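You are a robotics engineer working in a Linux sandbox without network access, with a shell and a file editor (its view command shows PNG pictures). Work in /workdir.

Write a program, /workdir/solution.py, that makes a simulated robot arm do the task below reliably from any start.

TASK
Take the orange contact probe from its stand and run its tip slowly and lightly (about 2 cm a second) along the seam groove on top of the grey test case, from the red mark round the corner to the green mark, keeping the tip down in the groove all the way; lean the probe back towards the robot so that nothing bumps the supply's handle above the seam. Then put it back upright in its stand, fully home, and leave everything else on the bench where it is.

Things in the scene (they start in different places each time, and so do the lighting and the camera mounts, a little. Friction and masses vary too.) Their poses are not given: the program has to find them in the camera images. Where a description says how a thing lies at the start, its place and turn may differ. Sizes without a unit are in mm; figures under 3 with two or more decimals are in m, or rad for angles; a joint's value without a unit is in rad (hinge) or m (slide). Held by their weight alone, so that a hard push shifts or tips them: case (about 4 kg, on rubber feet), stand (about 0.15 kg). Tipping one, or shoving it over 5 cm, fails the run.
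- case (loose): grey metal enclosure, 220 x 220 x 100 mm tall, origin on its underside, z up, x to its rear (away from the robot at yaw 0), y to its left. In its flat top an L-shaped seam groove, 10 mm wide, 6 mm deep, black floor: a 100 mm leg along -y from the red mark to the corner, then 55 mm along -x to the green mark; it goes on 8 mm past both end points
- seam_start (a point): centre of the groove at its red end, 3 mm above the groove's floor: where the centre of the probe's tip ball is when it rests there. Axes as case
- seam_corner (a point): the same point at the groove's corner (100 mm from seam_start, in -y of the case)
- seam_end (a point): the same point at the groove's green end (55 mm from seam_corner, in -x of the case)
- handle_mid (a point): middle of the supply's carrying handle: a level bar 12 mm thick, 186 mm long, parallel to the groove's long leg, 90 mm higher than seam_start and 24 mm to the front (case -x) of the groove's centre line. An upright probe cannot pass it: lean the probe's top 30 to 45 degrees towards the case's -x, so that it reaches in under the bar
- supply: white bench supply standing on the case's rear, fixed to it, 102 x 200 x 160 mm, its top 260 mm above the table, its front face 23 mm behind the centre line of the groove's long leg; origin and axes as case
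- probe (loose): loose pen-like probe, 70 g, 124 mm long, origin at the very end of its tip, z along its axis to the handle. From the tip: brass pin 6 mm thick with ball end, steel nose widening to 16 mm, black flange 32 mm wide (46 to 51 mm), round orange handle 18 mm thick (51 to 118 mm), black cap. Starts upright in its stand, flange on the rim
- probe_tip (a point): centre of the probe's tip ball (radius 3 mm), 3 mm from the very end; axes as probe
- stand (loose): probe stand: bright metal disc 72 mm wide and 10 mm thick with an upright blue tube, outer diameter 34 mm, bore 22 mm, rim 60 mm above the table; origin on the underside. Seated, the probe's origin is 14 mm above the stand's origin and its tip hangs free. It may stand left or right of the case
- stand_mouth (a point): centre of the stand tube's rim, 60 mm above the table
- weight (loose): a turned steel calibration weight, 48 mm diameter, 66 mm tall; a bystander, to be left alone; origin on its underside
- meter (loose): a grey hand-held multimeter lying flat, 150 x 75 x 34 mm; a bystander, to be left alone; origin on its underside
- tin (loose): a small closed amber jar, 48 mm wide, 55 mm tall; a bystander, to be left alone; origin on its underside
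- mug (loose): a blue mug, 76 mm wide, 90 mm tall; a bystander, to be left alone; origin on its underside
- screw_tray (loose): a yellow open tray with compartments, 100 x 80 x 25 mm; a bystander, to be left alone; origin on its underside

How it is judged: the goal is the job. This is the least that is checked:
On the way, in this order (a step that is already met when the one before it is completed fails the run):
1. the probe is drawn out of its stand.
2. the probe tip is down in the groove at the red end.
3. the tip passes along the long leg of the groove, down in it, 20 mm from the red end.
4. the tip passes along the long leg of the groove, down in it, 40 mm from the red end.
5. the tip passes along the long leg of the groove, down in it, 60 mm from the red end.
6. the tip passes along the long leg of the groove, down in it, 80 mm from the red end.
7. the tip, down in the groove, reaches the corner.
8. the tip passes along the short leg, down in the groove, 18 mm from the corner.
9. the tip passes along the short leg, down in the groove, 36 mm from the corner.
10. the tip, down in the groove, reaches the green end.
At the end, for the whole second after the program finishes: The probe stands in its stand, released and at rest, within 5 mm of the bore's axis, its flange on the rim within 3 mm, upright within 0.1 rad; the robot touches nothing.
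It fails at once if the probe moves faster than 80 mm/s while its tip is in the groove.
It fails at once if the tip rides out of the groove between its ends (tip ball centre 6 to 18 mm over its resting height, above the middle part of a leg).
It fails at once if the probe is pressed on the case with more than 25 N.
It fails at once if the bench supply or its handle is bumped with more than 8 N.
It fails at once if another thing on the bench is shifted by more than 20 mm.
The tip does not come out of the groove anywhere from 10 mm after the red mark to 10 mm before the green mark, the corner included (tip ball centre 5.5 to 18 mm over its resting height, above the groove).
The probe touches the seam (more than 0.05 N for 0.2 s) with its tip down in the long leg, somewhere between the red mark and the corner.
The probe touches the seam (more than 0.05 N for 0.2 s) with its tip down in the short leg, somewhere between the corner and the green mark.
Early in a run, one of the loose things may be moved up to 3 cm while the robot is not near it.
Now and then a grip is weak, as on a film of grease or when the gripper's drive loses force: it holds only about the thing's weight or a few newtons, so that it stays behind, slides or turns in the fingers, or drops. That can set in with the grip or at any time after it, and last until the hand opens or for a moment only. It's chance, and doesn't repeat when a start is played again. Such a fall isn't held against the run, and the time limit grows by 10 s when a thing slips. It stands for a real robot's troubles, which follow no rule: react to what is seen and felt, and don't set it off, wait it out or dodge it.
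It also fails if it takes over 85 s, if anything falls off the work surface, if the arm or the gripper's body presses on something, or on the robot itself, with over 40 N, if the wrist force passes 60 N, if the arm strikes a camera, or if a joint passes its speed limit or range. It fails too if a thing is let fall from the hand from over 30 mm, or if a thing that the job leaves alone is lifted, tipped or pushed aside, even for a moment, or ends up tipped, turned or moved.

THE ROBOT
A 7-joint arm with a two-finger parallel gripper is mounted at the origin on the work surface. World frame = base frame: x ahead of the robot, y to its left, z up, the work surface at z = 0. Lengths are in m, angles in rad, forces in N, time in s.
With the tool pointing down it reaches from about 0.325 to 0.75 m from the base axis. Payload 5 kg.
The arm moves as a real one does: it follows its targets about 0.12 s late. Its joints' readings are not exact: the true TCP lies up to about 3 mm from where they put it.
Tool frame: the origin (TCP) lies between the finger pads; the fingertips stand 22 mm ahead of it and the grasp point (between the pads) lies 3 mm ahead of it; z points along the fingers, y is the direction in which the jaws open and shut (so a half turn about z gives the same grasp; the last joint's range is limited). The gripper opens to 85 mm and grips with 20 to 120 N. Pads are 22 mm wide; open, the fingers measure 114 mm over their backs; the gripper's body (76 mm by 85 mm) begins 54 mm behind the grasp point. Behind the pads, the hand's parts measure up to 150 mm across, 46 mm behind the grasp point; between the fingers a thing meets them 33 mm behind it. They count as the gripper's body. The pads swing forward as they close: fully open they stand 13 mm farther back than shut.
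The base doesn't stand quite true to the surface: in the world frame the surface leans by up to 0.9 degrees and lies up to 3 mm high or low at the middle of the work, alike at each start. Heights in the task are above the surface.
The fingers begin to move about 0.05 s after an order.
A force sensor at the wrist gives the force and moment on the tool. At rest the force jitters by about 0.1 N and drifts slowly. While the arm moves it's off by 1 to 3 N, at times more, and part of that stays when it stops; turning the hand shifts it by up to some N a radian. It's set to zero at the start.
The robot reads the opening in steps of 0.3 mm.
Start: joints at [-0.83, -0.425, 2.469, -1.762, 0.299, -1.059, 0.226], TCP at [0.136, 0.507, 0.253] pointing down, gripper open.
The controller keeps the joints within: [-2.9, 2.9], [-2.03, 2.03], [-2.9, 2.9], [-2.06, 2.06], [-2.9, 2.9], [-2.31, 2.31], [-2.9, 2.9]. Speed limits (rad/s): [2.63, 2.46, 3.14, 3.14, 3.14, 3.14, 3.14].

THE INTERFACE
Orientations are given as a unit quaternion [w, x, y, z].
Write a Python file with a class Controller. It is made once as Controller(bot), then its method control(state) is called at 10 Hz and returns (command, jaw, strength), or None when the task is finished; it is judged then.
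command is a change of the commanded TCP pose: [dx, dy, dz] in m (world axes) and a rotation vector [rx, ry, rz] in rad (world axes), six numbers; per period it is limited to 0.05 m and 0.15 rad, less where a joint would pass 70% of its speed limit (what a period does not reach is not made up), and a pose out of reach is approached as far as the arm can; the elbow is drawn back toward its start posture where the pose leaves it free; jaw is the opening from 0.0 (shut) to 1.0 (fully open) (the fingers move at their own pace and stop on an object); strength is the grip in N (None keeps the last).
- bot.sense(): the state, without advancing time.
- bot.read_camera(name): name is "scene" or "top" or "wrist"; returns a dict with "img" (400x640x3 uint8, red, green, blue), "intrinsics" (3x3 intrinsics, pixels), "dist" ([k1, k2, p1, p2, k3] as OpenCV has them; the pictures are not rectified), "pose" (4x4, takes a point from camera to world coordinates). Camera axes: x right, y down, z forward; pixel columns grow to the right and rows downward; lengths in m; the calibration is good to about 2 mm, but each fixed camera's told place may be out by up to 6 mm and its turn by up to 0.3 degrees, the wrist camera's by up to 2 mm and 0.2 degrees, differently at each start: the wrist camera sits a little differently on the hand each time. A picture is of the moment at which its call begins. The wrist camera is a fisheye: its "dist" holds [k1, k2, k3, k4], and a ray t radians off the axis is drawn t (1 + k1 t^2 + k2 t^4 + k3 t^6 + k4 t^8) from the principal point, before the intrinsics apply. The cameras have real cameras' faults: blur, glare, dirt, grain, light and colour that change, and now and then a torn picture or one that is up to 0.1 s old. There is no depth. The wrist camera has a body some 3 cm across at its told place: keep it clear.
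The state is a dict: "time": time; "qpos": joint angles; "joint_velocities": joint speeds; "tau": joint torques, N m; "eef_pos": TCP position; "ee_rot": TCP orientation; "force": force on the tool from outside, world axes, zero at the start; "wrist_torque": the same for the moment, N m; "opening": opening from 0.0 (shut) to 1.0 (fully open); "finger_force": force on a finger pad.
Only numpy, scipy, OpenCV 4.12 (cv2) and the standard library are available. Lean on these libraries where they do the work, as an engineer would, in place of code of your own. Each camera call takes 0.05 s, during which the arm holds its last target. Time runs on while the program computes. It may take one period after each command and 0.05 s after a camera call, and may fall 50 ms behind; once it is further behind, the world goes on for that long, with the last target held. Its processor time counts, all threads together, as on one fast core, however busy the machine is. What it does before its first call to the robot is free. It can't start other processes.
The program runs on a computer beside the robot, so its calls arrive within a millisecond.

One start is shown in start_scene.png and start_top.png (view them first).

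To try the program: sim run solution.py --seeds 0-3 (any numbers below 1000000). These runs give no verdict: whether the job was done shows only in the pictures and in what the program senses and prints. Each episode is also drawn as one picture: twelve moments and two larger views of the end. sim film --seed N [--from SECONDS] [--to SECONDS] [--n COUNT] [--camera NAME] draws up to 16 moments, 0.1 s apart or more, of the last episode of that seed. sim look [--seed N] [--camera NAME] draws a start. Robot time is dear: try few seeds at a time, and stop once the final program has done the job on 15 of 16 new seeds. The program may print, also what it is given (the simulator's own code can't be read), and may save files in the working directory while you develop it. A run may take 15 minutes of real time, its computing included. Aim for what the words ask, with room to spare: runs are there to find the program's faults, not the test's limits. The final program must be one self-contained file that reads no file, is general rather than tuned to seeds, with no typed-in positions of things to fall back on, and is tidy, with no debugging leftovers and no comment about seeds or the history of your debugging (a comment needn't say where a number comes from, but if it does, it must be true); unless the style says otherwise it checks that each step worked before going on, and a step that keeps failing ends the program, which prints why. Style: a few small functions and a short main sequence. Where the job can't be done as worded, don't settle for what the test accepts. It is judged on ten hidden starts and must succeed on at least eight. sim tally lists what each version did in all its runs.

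View /workdir/start_scene.png

View /workdir/start_top.png

```bash
cd /workdir; ls -la; sim --help; sim run --help; sim look --help; sim film --help; nproc; python3 -c "import cv2,scipy,numpy;print(cv2.__version__,scipy.__version__,numpy.__version__)"
```

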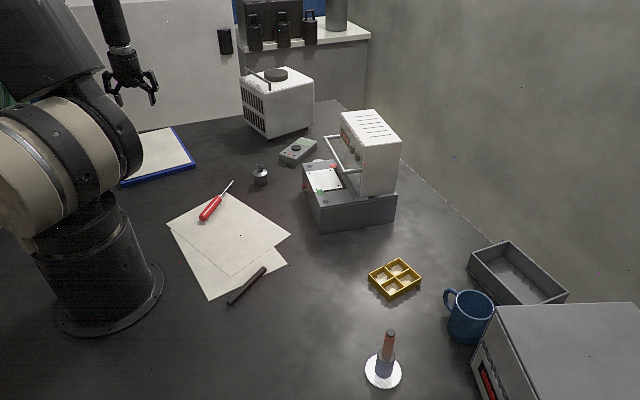

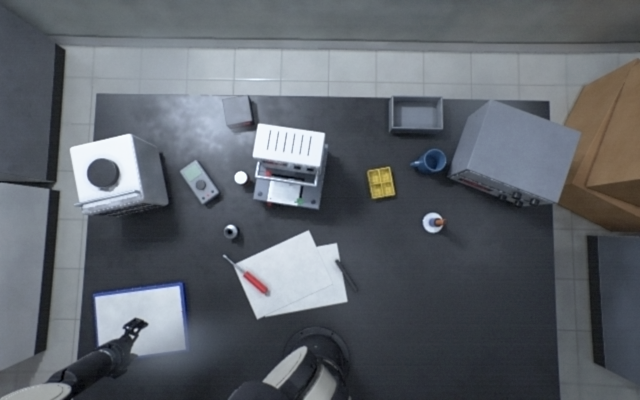

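```text
total 692
drwxr-xr-x  3 agent agent   4096 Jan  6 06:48 .
drwxr-xr-x 23 root  root    4096 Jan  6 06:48 ..
drwxr-xr-x  2 agent agent   4096 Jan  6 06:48 pics
-rw-r--r--  1 agent agent 415561 Jan  1  1970 start_scene.png
-rw-r--r--  1 agent agent 278062 Jan  1  1970 start_top.png
usage: sim [-h] {run,look,film,tally} ...

positional arguments:
  {run,look,film,tally}

options:
  -h, --help            show this help message and exit
usage: sim run [-h] [--seeds SEEDS] [--film] program

positional arguments:
  program

options:
  -h, --help     show this help message and exit
  --seeds SEEDS
  --film
usage: sim look [-h] [--seed SEED] [--camera CAMERA]

options:
  -h, --help       show this help message and exit
  --seed SEED
  --camera CAMERA
usage: sim film [-h] [--seed SEED] [--from START] [--to STOP] [--n N]
                [--camera CAMERA]

options:
  -h, --help       show this help message and exit
  --seed SEED
  --from START
  --to STOP
  --n N
  --camera CAMERA
4
4.12.0 1.16.1 2.3.5
```

```bash
cd /workdir; for s in 1 2 3 4; do sim look --seed $s --camera top; sim look --seed $s --camera scene; done; sim look --seed 1 --camera wrist; ls pics
```

```text
picture: /workdir/pics/look_1.png
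picture: /workdir/pics/look_2.png
picture: /workdir/pics/look_3.png
picture: /workdir/pics/look_4.png
picture: /workdir/pics/look_5.png
picture: /workdir/pics/look_6.png
picture: /workdir/pics/look_7.png
picture: /workdir/pics/look_8.png
picture: /workdir/pics/look_9.png
look_1.png
look_2.png
look_3.png
look_4.png
look_5.png
look_6.png
look_7.png
look_8.png
look_9.png
```

```bash
cd /workdir; cat > mont.py <<'E'
import cv2,sys,numpy as np
out=sys.argv[1];c=int(sys.argv[2]);ims=[cv2.imread(f) for f in sys.argv[3:]]
while len(ims)%c: ims.append(ims[0]*0)
cv2.imwrite(out,np.vstack([np.hstack(ims[i:i+c]) for i in range(0,len(ims),c)]))
E
python3 mont.py m.png 2 pics/look_[1-8].png
```

View /workdir/m.png

View /workdir/pics/look_9.png

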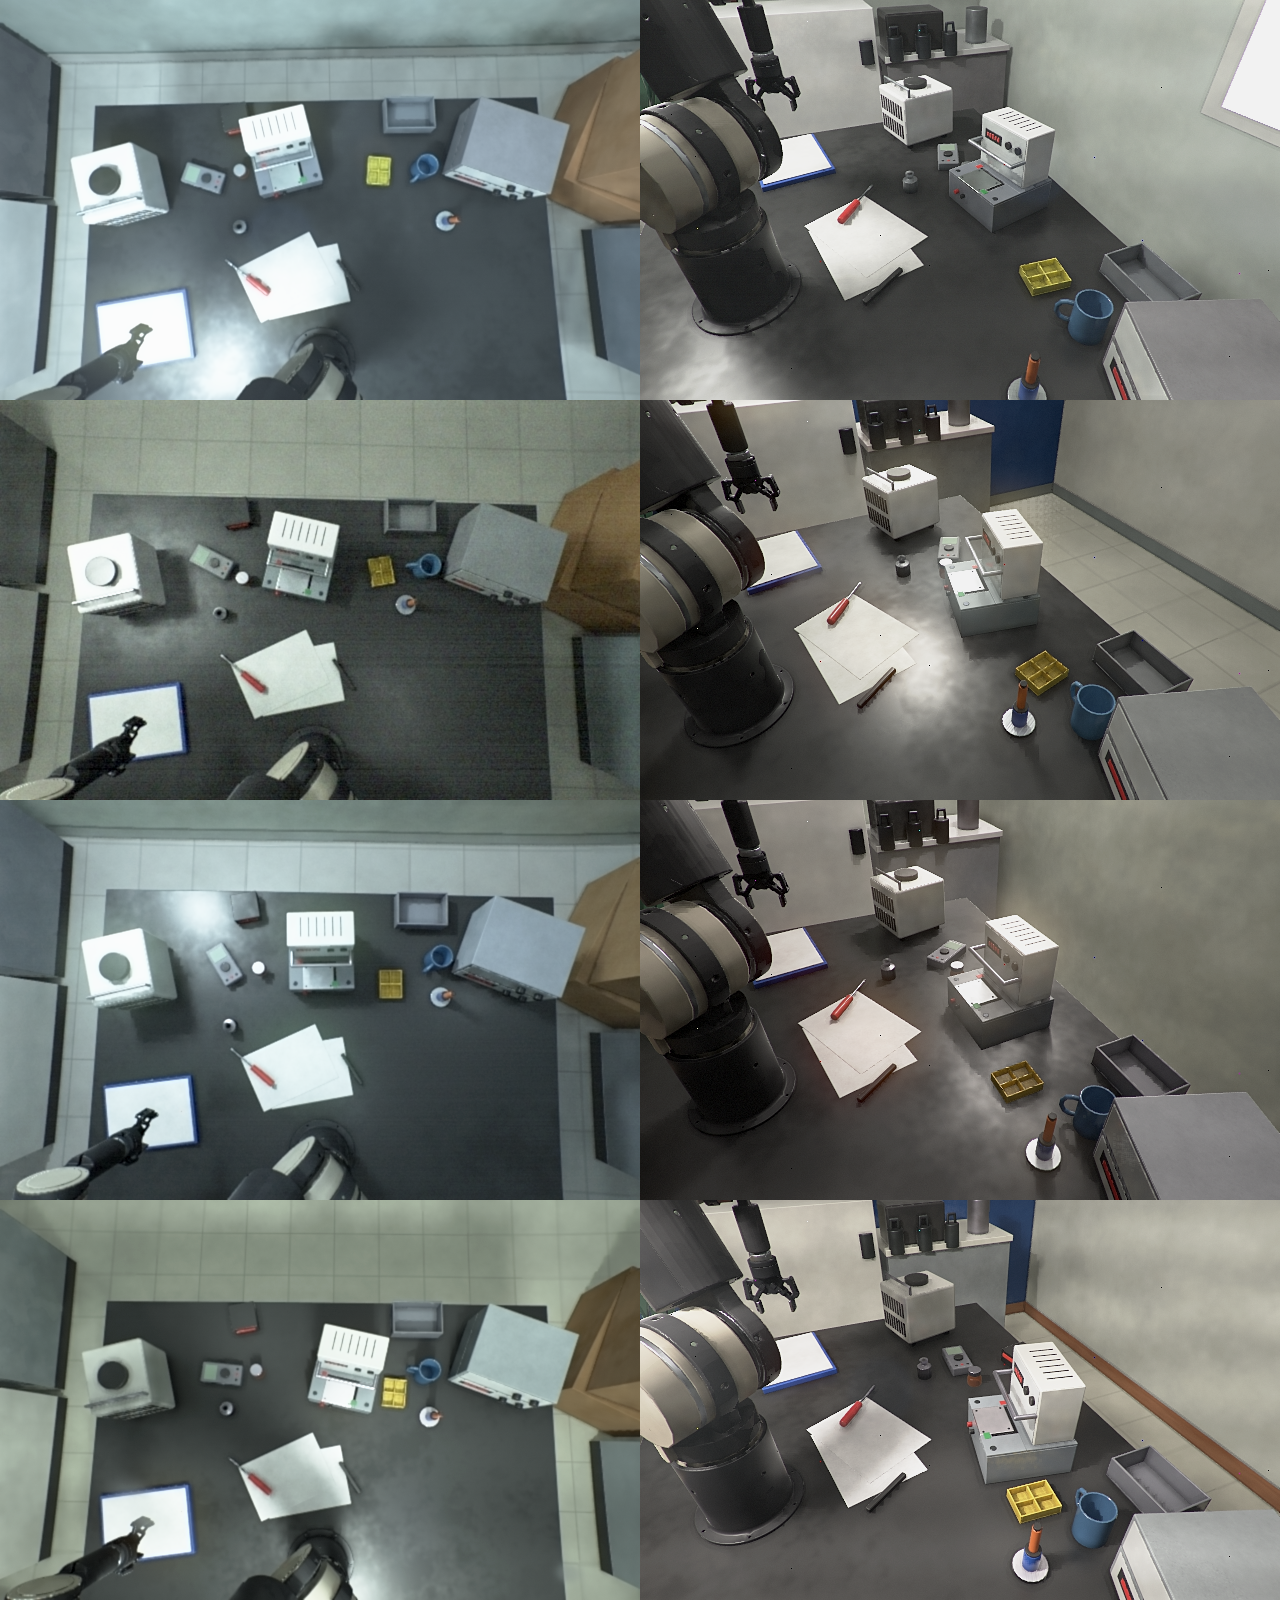

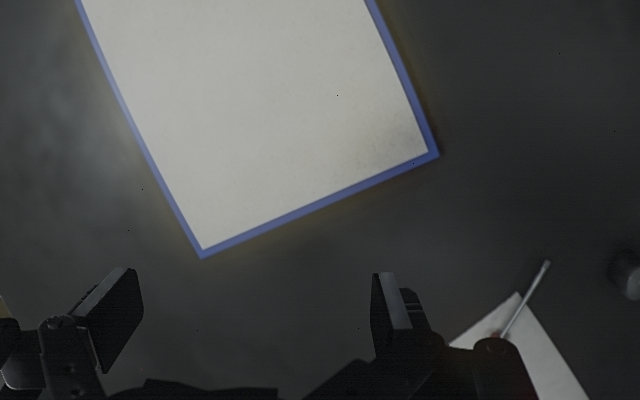

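```bash
cd /workdir; mkdir -p d; cat > dump.py <<'E'
import numpy as np,pickle,time,os
from scipy.spatial.transform import Rotation as R
np.set_printoptions(precision=4,suppress=True)
class Controller:
    def __init__(s,bot): s.bot=bot
    def control(s,st):
        d={n:s.bot.read_camera(n) for n in ('top','scene','wrist')}
        d['st']=st
        n=len(os.listdir('/workdir/d'))
        pickle.dump(d,open(f'/workdir/d/start_{time.time_ns()}_{os.getpid()}.pk','wb'))
        print(st)
        for k in ('top','scene','wrist'): print(k,d[k]['intrinsics'],d[k]['dist'],d[k]['pose'],sep='\n')
        T=np.eye(4);T[:3,:3]=R.from_quat(st['ee_rot'],scalar_first=True).as_matrix();T[:3,3]=st['eef_pos']
        print(T);print(np.linalg.inv(T)@d['wrist']['pose'])
E
sim run dump.py --seeds 0; ls d; for s in 5 6 7 8 9 10 11 12 13 14 15 16; do sim look --seed $s --camera top; done;  python3 mont.py m.png 3 pics/look_1[0-9].png pics/look_2[01].png
```

View /workdir/m.png

```text
seed 0: ran (1.45 s)
  peaks (forces smoothed over 0.04 s; joint_speed as a share of its limit): {'wrist_N': 0.04, 'joint_speed': 0.0}
  printed:
    {'time': 0.0, 'qpos': array([-0.8304, -0.4253,  2.4696, -1.7627,  0.2989, -1.0587,  0.2258]), 'joint_velocities': array([-0.003 , -0.0012, -0.0024, -0.0003,  0.0013,  0.005 ,  0.0005]), 'tau': array([ -0.1119,  55.131 , -14.2477,  23.3515,  -1.8304,  -0.0365,
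             0.004 ]), 'eef_pos': array([0.1364, 0.5067, 0.253 ]), 'ee_rot': array([ 0.0004,  0.7937,  0.6083, -0.0002]), 'force': array([0., 0., 0.]), 'wrist_torque': array([-0.0038, -0.0025, -0.0058]), 'finger_force': 0.0, 'opening': 0.9982435597189696}
    top
    [[352.4333   0.     319.5   ]
     [  0.     352.4333 199.5   ]
     [  0.       0.       1.    ]]
    [-0.05  0.06  0.    0.    0.  ]
    [[-0.0073 -0.9952  0.098   0.4465]
     [-1.      0.0077  0.0034 -0.0148]
     [-0.0041 -0.098  -0.9952  1.2673]
     [ 0.      0.      0.      1.    ]]
    scene
    [[384.0167   0.     319.5   ]
     [  0.     384.0167 199.5   ]
     [  0.       0.       1.    ]]
    [-0.  0.  0.  0.  0.]
    [[ 0.9166 -0.2486  0.313   0.2276]
     [-0.3997 -0.5601  0.7256 -0.738 ]
     [-0.0051 -0.7902 -0.6128  0.7476]
     [ 0.      0.      0.      1.    ]]
    wrist
    [[419.3   0.  319.5]
     [  0.  419.  199.5]
     [  0.    0.    1. ]]
    [-0.012  0.     0.     0.   ]
    [[ 0.9658 -0.2479 -0.0759  0.1777]
     [-0.2593 -0.9248 -0.2785  0.5708]
     [-0.0012  0.2887 -0.9574  0.3744]
     [ 0.      0.      0.      1.    ]]
    [[ 0.2598  0.9657  0.0003  0.1364]
     [ 0.9657 -0.2598 -0.0008  0.5067]
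     [-0.0007  0.0005 -1.      0.253 ]
     [ 0.      0.      0.      1.    ]]
    [[ 0.0006 -0.9576 -0.288   0.0725]
     [ 1.      0.001  -0.0014  0.0233]
     [ 0.0016 -0.288   0.9576 -0.1214]
     [ 0.      0.      0.      1.    ]]
1 run
start_1799218172810328119_1404.pk
picture: /workdir/pics/look_10.png
picture: /workdir/pics/look_11.png
picture: /workdir/pics/look_12.png
picture: /workdir/pics/look_13.png
picture: /workdir/pics/look_14.png
picture: /workdir/pics/look_15.png
picture: /workdir/pics/look_16.png
picture: /workdir/pics/look_17.png
picture: /workdir/pics/look_18.png
picture: /workdir/pics/look_19.png
picture: /workdir/pics/look_20.png
picture: /workdir/pics/look_21.png
```

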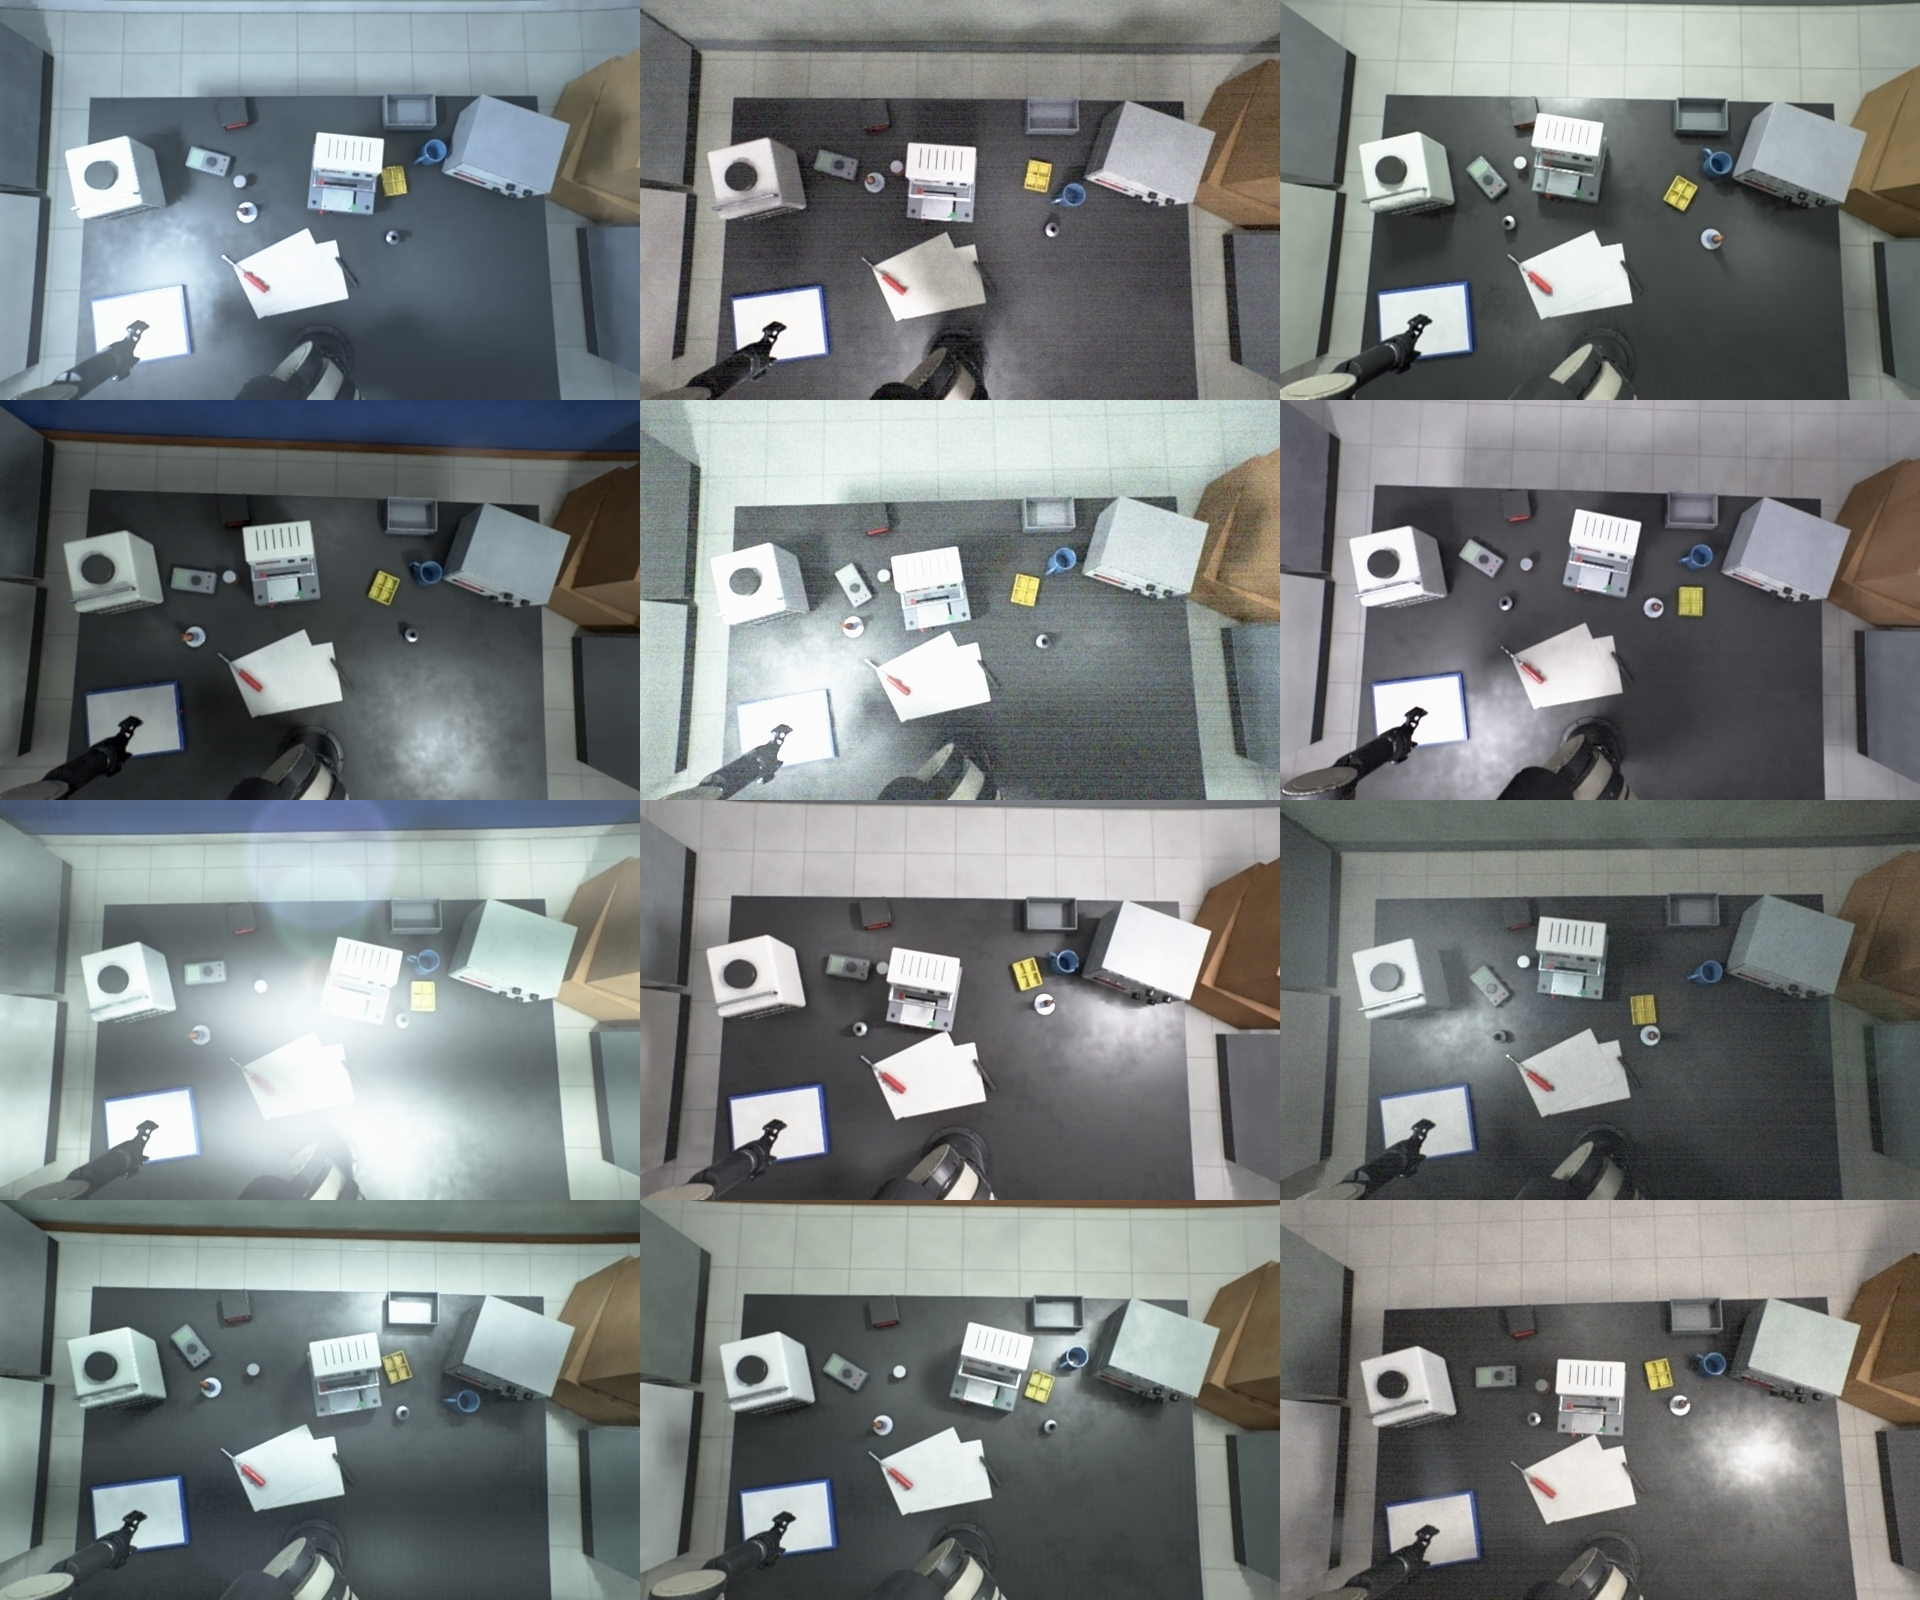

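```bash
cd /workdir; cat > v.py <<'E'
import pickle,glob,cv2,numpy as np
d=pickle.load(open(glob.glob('d/start*')[0],'rb'))
a=np.hstack([d['top']['img'],d['scene']['img']])[...,::-1]
b=np.hstack([cv2.resize(d['top']['img'][90:250,190:446],None,fx=2.5,fy=2.5,interpolation=2),cv2.resize(d['scene']['img'][90:250,230:486],None,fx=2.5,fy=2.5,interpolation=2)])[...,::-1]
cv2.imwrite('m.png',np.vstack([a,b]))
E
python3 v.py
```

View /workdir/m.png

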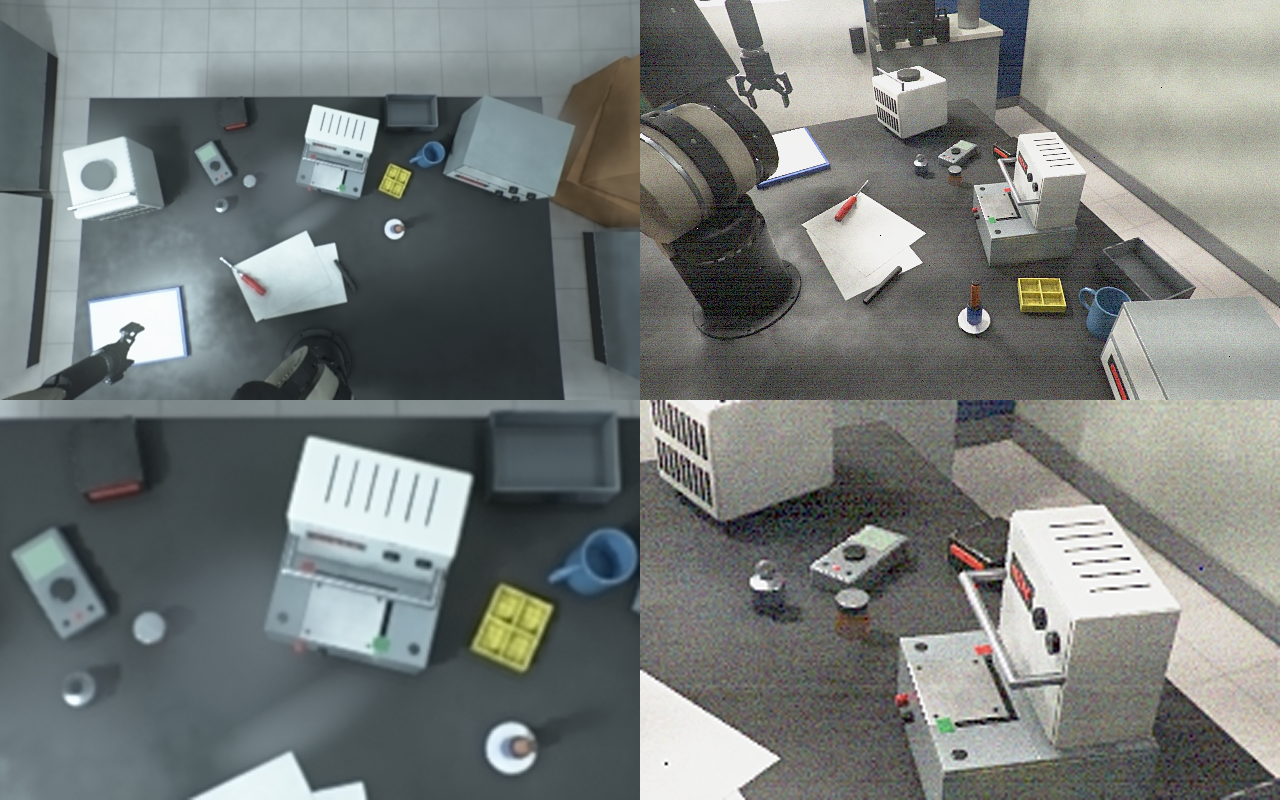

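```bash
cd /workdir; cat > v.py <<'E'
import pickle,glob,cv2,numpy as np
d=pickle.load(open(glob.glob('d/start*')[0],'rb'))
c=d['top']
def bp(u,v,z):
    p=cv2.undistortPoints(np.array([[[u,v]]],float),c['intrinsics'],c['dist'])[0,0]
    r=c['pose'][:3,:3]@[*p,1];o=c['pose'][:3,3]
    return o+r*(z-o[2])/r[2]
print(bp(342,187.5,.1),bp(313,156.5,.1),bp(394,229,.01))
for u,v in[(310,438),(473,476),(455,560),(288,520)]: print(bp(190+u/2.5,90+(v-400)/2.5,.26))
for u,v in[(265,637),(428,672)]: print(bp(190+u/2.5,90+(v-400)/2.5,.1))
E
python3 v.py
cat > ex.py <<'E'
import numpy as np,pickle,time,os
from scipy.spatial.transform import Rotation as R
np.set_printoptions(precision=4,suppress=True)
def ori(yaw,lean=0): return R.from_euler('z',yaw)*R.from_euler('y',-lean)*R.from_euler('x',np.pi)
class Controller:
    def __init__(s,bot):
        s.bot=bot;s.g=s.main();s.log=[];s.pics=[];s.jaw=1.;s.p=None;s.f=60
    def control(s,st):
        s.st=st
        if s.p is None: s.p=st['eef_pos'].copy();s.r=R.from_quat(st['ee_rot'],scalar_first=True)
        s.log.append((st,s.p.copy(),s.r.as_quat()))
        try: p,r=next(s.g)
        except StopIteration:
            pickle.dump((s.log,s.pics),open('/workdir/d/ex.pk','wb'));return None
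        c=np.r_[p-s.p,(r*s.r.inv()).as_rotvec()];s.p=p;s.r=r
        return c,s.jaw,s.f
    def go(s,p,r,v=.25,w=.8):
        p=np.array(p,float);p0=s.p;r0=s.r;rv=(r*r0.inv()).as_rotvec()
        n=int(max(np.linalg.norm(p-p0)/v,np.linalg.norm(rv)/w)*15)+2
        for i in range(1,n+1):
            a=(1-np.cos(np.pi*i/n))/2
            yield p0+a*(p-p0),R.from_rotvec(a*rv)*r0
        for i in range(5): yield s.p,s.r
        print(s.st['time'],s.st['eef_pos']-s.p,s.st['qpos'],s.st['force'])
    def snap(s):
        s.pics.append((s.bot.sense(),s.bot.read_camera('wrist')))
    def main(s):
        yield from s.go([.3,.35,.36],ori(.8,.2));s.snap()
        yield from s.go([.4,0,.36],ori(0,.4));s.snap()
        yield from s.go([.35,-.3,.30],ori(-.6,.0));s.snap()
        yield from s.go([.46,-.29,.22],ori(-.6,.0));s.snap()
        yield from s.go([.46,-.29,.16],ori(-.6,.0));s.snap()
        yield from s.go([.46,-.29,.26],ori(-.6,.0))
        yield from s.go([.46,-.06,.28],ori(-.2,.63));s.snap()
        yield from s.go([.52,-.06,.22],ori(-.2,.63));s.snap()
        yield from s.go([.52,-.06,.17],ori(-.2,.63));s.snap()
        yield from s.go([.49,-.06,.17],ori(-.2,.3));s.snap()
E
```

```text
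[ 0.60107695 -0.08630727  0.1       ] [0.70722933 0.00996335 0.1       ] [ 0.46264991 -0.27508322  0.01      ]
[0.82621842 0.00279922 0.26      ]
[ 0.7783891  -0.18898218  0.26      ]
[ 0.67761395 -0.16530174  0.26      ]
[0.72685298 0.02910971 0.26      ]
[0.61139345 0.06733346 0.1       ]
[ 0.5626616  -0.14972992  0.1       ]
```

```bash
cd /workdir; sed -i 's/\[.52,-.06,.22\]/[.55,-.03,.22]/; s/\[.52,-.06,.17\]/[.57,-.03,.18]/; s/\[.49,-.06,.17\]/[.55,-.03,.19]/' ex.py; sim run ex.py --seeds 0; cat > v.py <<'E'
import pickle,glob,cv2,numpy as np
log,p=pickle.load(open('d/ex.pk','rb'))
im=[c['img'][...,::-1] for s,c in p]
cv2.imwrite('m.png',np.vstack([np.hstack(im[i:i+3]) for i in (0,3,6)]))
E
python3 v.py
```

View /workdir/m.png

```text
seed 0: ran (18.55 s)
  peaks (forces smoothed over 0.04 s; joint_speed as a share of its limit): {'wrist_N': 2.21, 'joint_speed': 0.84}
  printed:
    2.2 [-0.0067  0.0088 -0.0053] [-0.4289 -0.3784  1.3882 -1.9305  0.38   -1.1137  0.0168] [ 0.2365  0.0359 -0.1709]
    5.05 [-0.0079  0.0119 -0.0048] [-1.9224 -1.2188  0.8705 -2.0636  1.2373 -1.7615 -1.042 ] [ 0.3966 -0.7226  0.379 ]
    7.6 [-0.0073  0.0118 -0.0047] [-2.6135 -0.9486  1.5503 -1.8019  0.9537 -1.4649 -0.6738] [ 0.7202 -1.3756 -0.1517]
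    9.15 [-0.0076  0.0113 -0.004 ] [-2.6248 -0.8478  2.0204 -1.6992  0.8359 -1.1626 -0.2758] [ 0.5904 -1.5236 -0.0361]
    10.2 [-0.0068  0.012  -0.0037] [-2.6783 -0.838   2.2168 -1.7671  0.8114 -0.9763 -0.2317] [ 0.6046 -1.2805 -0.0333]
    11.55 [-0.0081  0.0111 -0.0053] [-2.6139 -0.6297  2.168  -1.6875  0.5687 -1.1473 -0.0369] [ 0.822  -1.138  -0.0346]
    13.55 [-0.0613 -0.071   0.0016] [-2.6806 -1.6239  0.7385 -2.0638  1.5734 -2.2386 -0.9907] [ 0.5491 -0.9867  0.3557]
    14.9 [-0.0624 -0.074  -0.0003] [-2.5571 -1.8066  0.8342 -1.9805  1.8432 -2.142  -0.6383] [ 0.4029 -1.4435  0.2412]
    15.85 [-0.0616 -0.073   0.0011] [-2.5321 -1.8913  0.8943 -1.9899  1.9451 -2.0951 -0.5759] [ 0.577  -1.0951  0.4288]
    17.2 [-0.0623 -0.0746 -0.0013] [-2.4    -1.5623  1.3334 -1.7275  1.4989 -1.7896 -0.5215] [ 0.8637 -1.5827  0.111 ]
seed 0 drawn, picture: /workdir/pics/film_2_0.png
1 run
```

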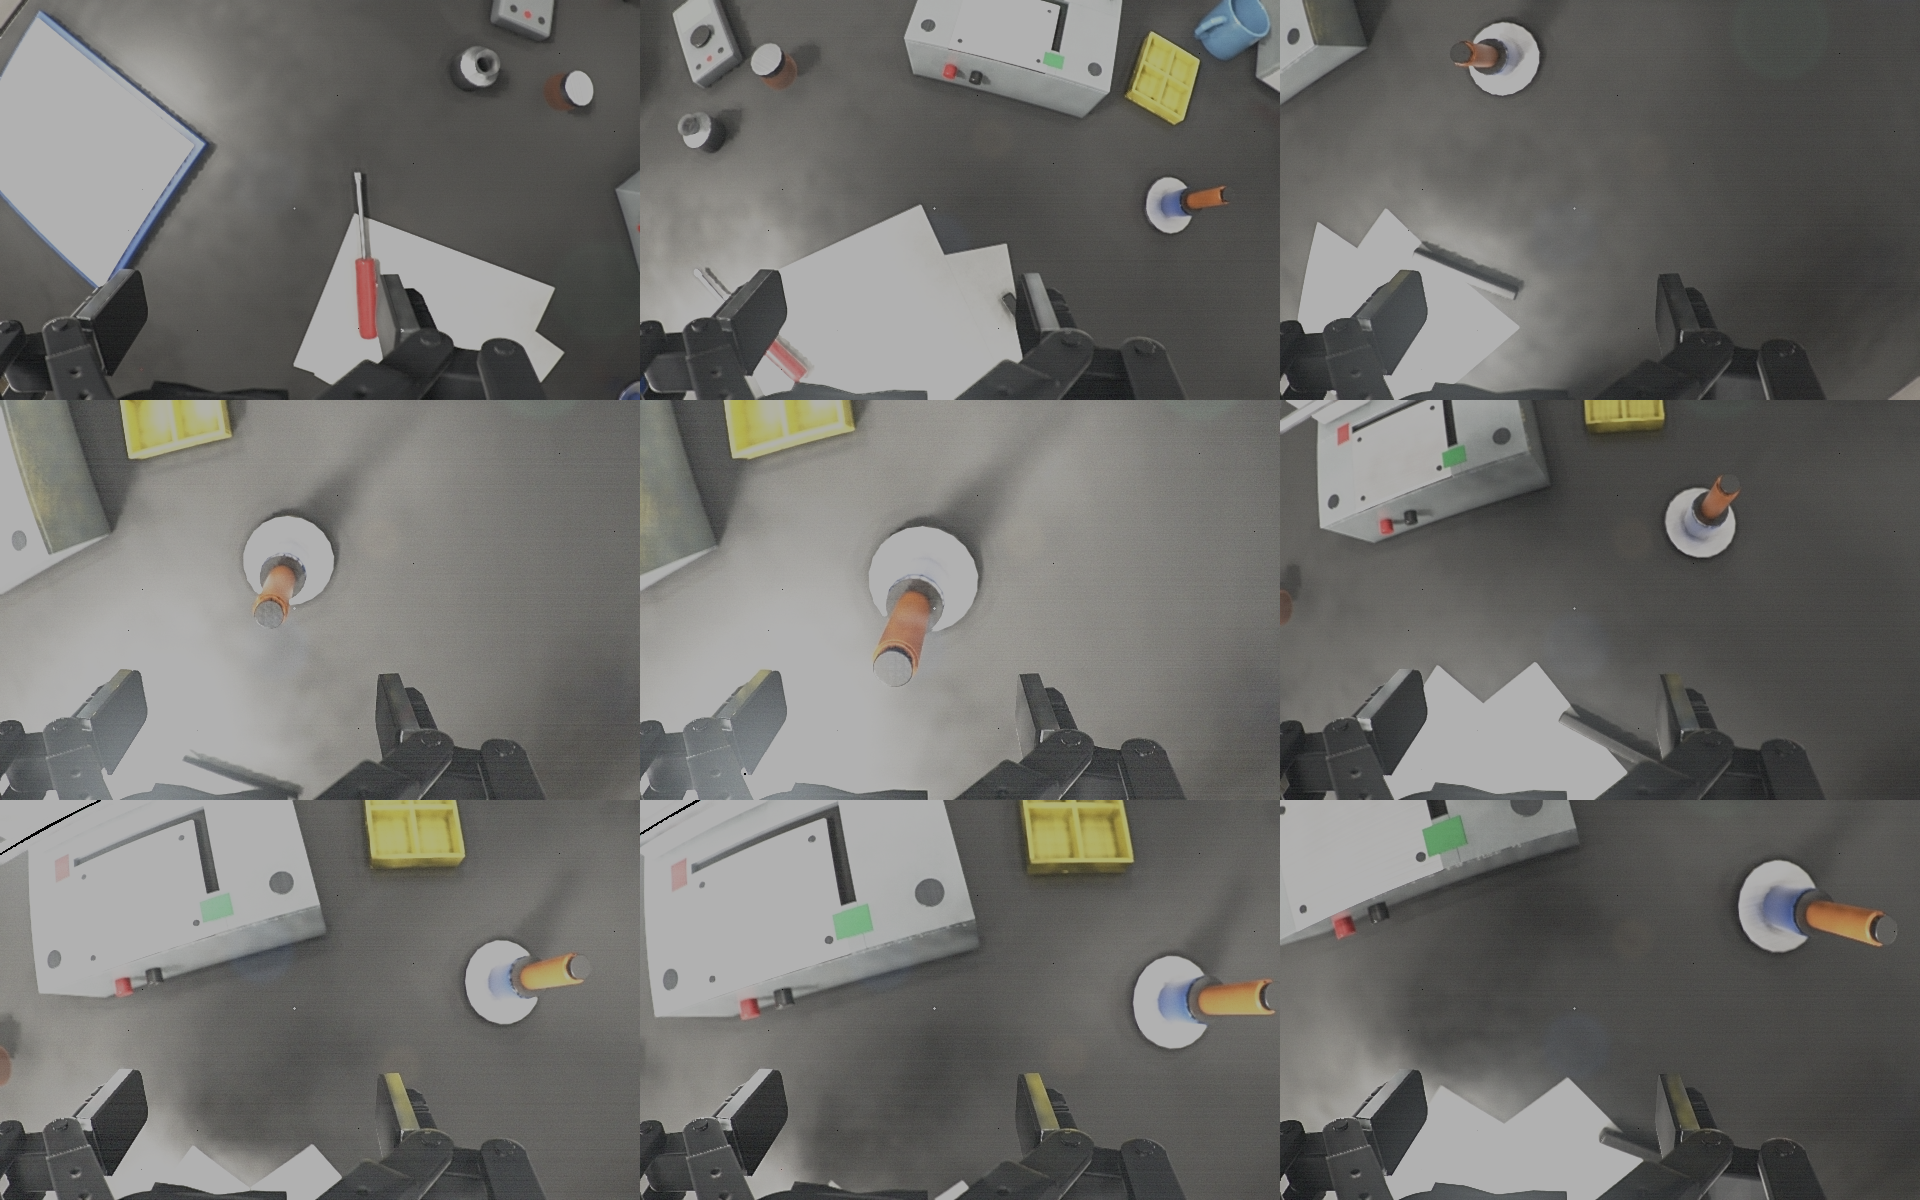

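```bash
cd /workdir; cat > fk.py <<'E'
import pickle,numpy as np
from scipy.spatial.transform import Rotation as R
from scipy.optimize import least_squares
np.set_printoptions(precision=4,suppress=True,linewidth=150)
log,p=pickle.load(open('d/ex.pk','rb'))
Q=np.array([l[0]['qpos'] for l in log]);P=np.array([l[0]['eef_pos'] for l in log]);Rr=R.from_quat([l[0]['ee_rot'] for l in log],scalar_first=True)
import itertools
res=[]
for sg in itertools.product([1,-1],repeat=6):
  sg=(1,)+sg
  r=R.identity(len(Q));Z=[]
  for i,a in enumerate('zyzyzyz'):
    r=r*R.from_euler(a,sg[i]*Q[:,i]);Z.append(r.as_matrix())
  off=r.inv()*Rr
  res.append(((off*off.mean().inv()).magnitude().mean(),sg,off.mean().as_rotvec(),Z))
res.sort(key=lambda x:x[0])
for e,sg,o,Z in res[:4]:
  A=np.concatenate([np.tile(np.eye(3),(len(Q),1,1)),Z[1][:,:,2:],Z[3][:,:,2:],Z[5][:,:,2:]],2).reshape(-1,6)
  x=np.linalg.lstsq(A,P.ravel(),rcond=None)[0]
  print(e,sg,o,x,np.abs(A@x-P.ravel()).max())
for l in log[::3]: print(round(l[0]['time'],2),l[0]['qpos'],l[0]['eef_pos']-l[1],l[0]['force'])
E
python3 fk.py
```

View /workdir/pics/film_2_0.png

```text
5.201778364881292e-16 (1, 1, 1, -1, 1, -1, 1) [ 0.     -0.     -3.1414] [ 0.0546 -0.0458  0.3596  0.3451  0.3676  0.2584] 0.16646950036748076
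0.2773005839389312 (1, -1, 1, 1, 1, 1, 1) [ 0.4926 -0.0381 -3.1023] [ 0.1104 -0.0245  0.1923 -0.2645 -0.3313 -0.2114] 0.2632113514265879
0.4845750987824683 (1, 1, 1, 1, -1, -1, -1) [-2.9654  0.7136  0.2481] [ 0.1181 -0.0576  0.2158  0.1012 -0.3177 -0.0942] 0.186310678155162
0.4870651454502023 (1, -1, -1, 1, -1, 1, -1) [ 0.1191 -0.     -0.6928] [ 0.3209  0.0421  0.2118  0.1064  0.2213 -0.0071] 0.5072208383526496
0.0 [-0.8304 -0.4253  2.4696 -1.7627  0.2989 -1.0587  0.2258] [0. 0. 0.] [0. 0. 0.]
0.3 [-0.8187 -0.4092  2.4516 -1.7819  0.2873 -1.0543  0.2408] [-0.0056  0.006  -0.0057] [-0.6595  0.4137 -0.0394]
0.6 [-0.7323 -0.2938  2.3459 -1.8728  0.2117 -1.0403  0.3245] [-0.0125  0.0132 -0.0088] [-0.8322  0.1227 -0.1298]
0.9 [-0.4261 -0.0822  1.9696 -1.9784  0.0684 -1.0515  0.4163] [-0.0218  0.0231 -0.015 ] [-0.5967  0.1537 -0.0594]
1.2 [-0.2555 -0.2114  1.5373 -1.9702  0.187  -1.0648  0.2278] [-0.0272  0.026  -0.0168] [ 0.7386  0.9148 -0.1947]
1.5 [-0.3185 -0.2962  1.3924 -1.9508  0.28   -1.0893  0.1119] [-0.0154  0.0164 -0.0118] [0.649  0.2326 0.1545]
1.8 [-0.3791 -0.3411  1.3654 -1.9367  0.3337 -1.1055  0.0559] [-0.0069  0.0089 -0.0059] [ 0.451  -0.1705  0.1178]
2.1 [-0.4183 -0.3706  1.3838 -1.9318  0.37   -1.1118  0.0252] [-0.0068  0.0089 -0.0054] [ 0.4076 -0.0337 -0.011 ]
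2.45 [-0.446  -0.3941  1.3913 -1.9296  0.3991 -1.1165 -0.0005] [-0.0083  0.0144 -0.0051] [ 0.0961  0.7776 -0.0799]
2.75 [-0.4584 -0.4331  1.3279 -1.9602  0.4332 -1.1145 -0.0387] [-0.011   0.0234 -0.0052] [ 0.5577  0.7684 -0.4109]
3.05 [-0.4814 -0.4876  1.213  -2.0186  0.4715 -1.104  -0.0941] [-0.0137  0.0319 -0.005 ] [ 0.382  -0.6311  0.819 ]
3.35 [-0.6886 -0.6292  1.1368 -2.0629  0.6557 -1.1647 -0.3118] [-0.0234  0.0459 -0.0068] [-0.3908 -0.2114  0.2469]
3.65 [-1.2281 -0.9999  1.035  -2.0634  0.9832 -1.4351 -0.7148] [-0.0156  0.0355 -0.0045] [ 0.1037 -0.4563 -0.1906]
3.95 [-1.615  -1.1654  0.9172 -2.0636  1.142  -1.6578 -0.9388] [-0.0134  0.0307 -0.0052] [ 0.7776 -0.3128 -0.1184]
4.25 [-1.8348 -1.2165  0.8723 -2.0636  1.2102 -1.7467 -1.0224] [-0.0112  0.0224 -0.0051] [ 0.8605 -1.3475  0.7939]
4.55 [-1.9175 -1.2212  0.8684 -2.0636  1.2346 -1.7608 -1.0408] [-0.0086  0.0129 -0.0047] [ 1.037  -0.5834  0.2672]
4.85 [-1.9225 -1.2189  0.8702 -2.0636  1.2373 -1.7615 -1.042 ] [-0.0079  0.0119 -0.0047] [ 0.6377 -0.9123  0.1863]
5.2 [-1.9231 -1.2188  0.8709 -2.0636  1.2373 -1.7615 -1.0421] [-0.0076  0.0136 -0.0045] [ 0.4063 -0.7309  0.112 ]
5.5 [-1.9571 -1.2078  0.892  -2.0634  1.2256 -1.7543 -1.045 ] [-0.0058  0.0252 -0.0026] [ 0.1734 -0.7285  0.2864]
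5.8 [-2.0624 -1.1736  0.9591 -2.0539  1.1963 -1.7298 -1.0467] [-0.004   0.0336 -0.0003] [ 1.1368 -0.7144  0.524 ]
6.1 [-2.224  -1.1385  1.0708 -2.02    1.165  -1.6935 -1.0262] [-0.0032  0.038   0.0007] [ 1.0879 -0.2615  0.8483]
6.4 [-2.4145 -1.1206  1.2051 -1.9501  1.141  -1.6613 -0.9724] [-0.0038  0.0361  0.0005] [ 0.4477 -1.1551 -0.4935]
6.7 [-2.5847 -1.1204  1.3262 -1.8594  1.1198 -1.6399 -0.8939] [-0.0062  0.0279 -0.0011] [ 1.8102 -1.6002  0.6566]
7.0 [-2.6676 -1.0856  1.4345 -1.7951  1.0715 -1.5904 -0.7999] [-0.0089  0.0165 -0.004 ] [ 0.6319 -1.372   0.0179]
7.3 [-2.6509 -1.0131  1.5045 -1.7881  1.009  -1.5228 -0.7276] [-0.0081  0.0104 -0.0043] [ 0.7389 -1.4656 -0.1288]
7.6 [-2.6135 -0.9486  1.5503 -1.8019  0.9537 -1.4649 -0.6738] [-0.0073  0.0118 -0.0047] [ 0.7202 -1.3756 -0.1517]
7.95 [-2.5929 -0.9087  1.6086 -1.8057  0.9235 -1.4095 -0.612 ] [-0.0211  0.0098  0.0043] [-0.0924 -1.1078  0.513 ]
8.25 [-2.5934 -0.9178  1.7434 -1.767   0.9367 -1.3288 -0.5071] [-0.0277  0.01    0.0094] [ 0.7603 -1.8717  0.2273]
8.55 [-2.616  -0.9335  1.8909 -1.7058  0.9358 -1.2488 -0.3935] [-0.0186  0.0114  0.0013] [ 0.9881 -1.5632 -0.4789]
8.85 [-2.6247 -0.902   1.9693 -1.6896  0.8908 -1.1986 -0.3246] [-0.0082  0.0112 -0.0055] [ 0.5716 -1.1765 -0.3194]
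9.15 [-2.6248 -0.8478  2.0204 -1.6992  0.8359 -1.1626 -0.2758] [-0.0076  0.0113 -0.004 ] [ 0.5904 -1.5236 -0.0361]
9.5 [-2.6361 -0.8348  2.0911 -1.7261  0.816  -1.0942 -0.2529] [-0.0066  0.0118  0.0161] [ 0.1326 -1.3369  0.6532]
9.8 [-2.6741 -0.8652  2.1892 -1.7621  0.8361 -0.9971 -0.2563] [-0.0096  0.011  -0.0047] [ 0.4834 -1.3208 -0.6615]
10.1 [-2.6768 -0.843   2.2099 -1.766   0.8183 -0.98   -0.238 ] [-0.0067  0.0119 -0.0035] [ 0.7193 -1.3111  0.1193]
10.45 [-2.6797 -0.8299  2.2231 -1.7677  0.792  -0.9772 -0.2153] [-0.0094  0.0104 -0.0166] [ 0.4574 -1.0487 -1.1745]
10.75 [-2.6443 -0.7551  2.1668 -1.7347  0.7156 -1.0607 -0.1606] [-0.0077  0.0109 -0.0261] [ 0.4113 -2.1435  0.4776]
11.05 [-2.6091 -0.6712  2.1222 -1.6873  0.6304 -1.1513 -0.0952] [-0.0065  0.0117 -0.0094] [ 1.2806 -1.2276  0.7373]
11.35 [-2.6097 -0.6466  2.1482 -1.6835  0.5892 -1.1552 -0.057 ] [-0.0076  0.0118 -0.0055] [ 0.5496 -1.3186 -0.1982]
11.65 [-2.6147 -0.62    2.1769 -1.6908  0.5591 -1.1422 -0.0279] [-0.0081  0.0086 -0.0051] [ 0.9048 -1.153   0.2124]
11.95 [-2.4984 -0.5419  2.1355 -1.8046  0.5214 -1.0429 -0.0084] [-0.0108 -0.0108 -0.008 ] [ 1.7768 -2.4883 -0.6035]
12.25 [-2.0971 -0.4253  1.8391 -2.0404  0.5663 -0.8566 -0.1066] [-0.0086 -0.0113 -0.0076] [ 1.0127 -0.4894 -0.0421]
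12.55 [-2.1572 -0.8919  1.5031 -2.0634  1.0724 -1.1727 -0.6054] [-0.0461 -0.0511 -0.0124] [ 0.3001 -0.9175  0.5085]
12.85 [-2.4465 -1.3974  1.0794 -2.0637  1.4069 -1.7941 -0.8978] [-0.064  -0.0835 -0.0042] [ 0.0385 -1.7029  0.5636]
13.15 [-2.6893 -1.6533  0.7461 -2.0638  1.5635 -2.2146 -0.9866] [-0.0672 -0.0834 -0.0077] [ 0.8524 -1.6061 -0.1605]
13.45 [-2.6799 -1.6204  0.7395 -2.0639  1.573  -2.2381 -0.9905] [-0.0611 -0.0707  0.0025] [ 0.3814 -0.7479  0.9442]
13.8 [-2.6825 -1.6437  0.7391 -2.061   1.5874 -2.2384 -0.973 ] [-0.072  -0.0772  0.0051] [-0.4251 -1.9353  1.0997]
14.1 [-2.625  -1.7231  0.7781 -2.0323  1.709  -2.2058 -0.8175] [-0.0825 -0.0815  0.0128] [ 0.1513 -0.9072  1.5483]
14.4 [-2.5621 -1.8074  0.8274 -1.9876  1.8267 -2.1525 -0.6624] [-0.0697 -0.0751 -0.0001] [ 1.5924 -1.7075 -0.3149]
14.7 [-2.5566 -1.8072  0.8337 -1.9809  1.8429 -2.1424 -0.6386] [-0.0626 -0.0738 -0.0004] [ 0.6963 -1.3584  0.3261]
15.05 [-2.557  -1.81    0.8351 -1.9805  1.8455 -2.141  -0.6366] [-0.065  -0.0743  0.0043] [ 0.1913 -1.5248  0.9656]
15.35 [-2.5389 -1.8791  0.8818 -1.9878  1.9225 -2.1063 -0.5906] [-0.0673 -0.0743  0.0071] [ 1.2749 -1.7821 -0.583 ]
15.65 [-2.5314 -1.8995  0.8943 -1.9898  1.9448 -2.0953 -0.576 ] [-0.0629 -0.0735 -0.0019] [ 1.1825 -1.8206  0.0719]
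16.0 [-2.5326 -1.8967  0.8943 -1.9894  1.9451 -2.0951 -0.5756] [-0.0617 -0.0738 -0.0013] [ 0.6866 -1.1162  0.38  ]
16.3 [-2.553  -1.8724  0.9035 -1.8952  1.8876 -2.1187 -0.5631] [-0.0587 -0.0741 -0.0048] [ 0.9653 -1.7103 -0.1192]
16.6 [-2.547  -1.7815  1.0237 -1.7378  1.7334 -2.0793 -0.5479] [-0.0609 -0.0781 -0.004 ] [ 0.6202 -1.7387  0.111 ]
16.9 [-2.4699 -1.6645  1.1973 -1.7059  1.5948 -1.9376 -0.5382] [-0.062  -0.0749 -0.0006] [ 1.1836 -1.2584  0.0951]
17.2 [-2.4    -1.5623  1.3334 -1.7275  1.4989 -1.7896 -0.5215] [-0.0623 -0.0746 -0.0013] [ 0.8637 -1.5827  0.111 ]
```

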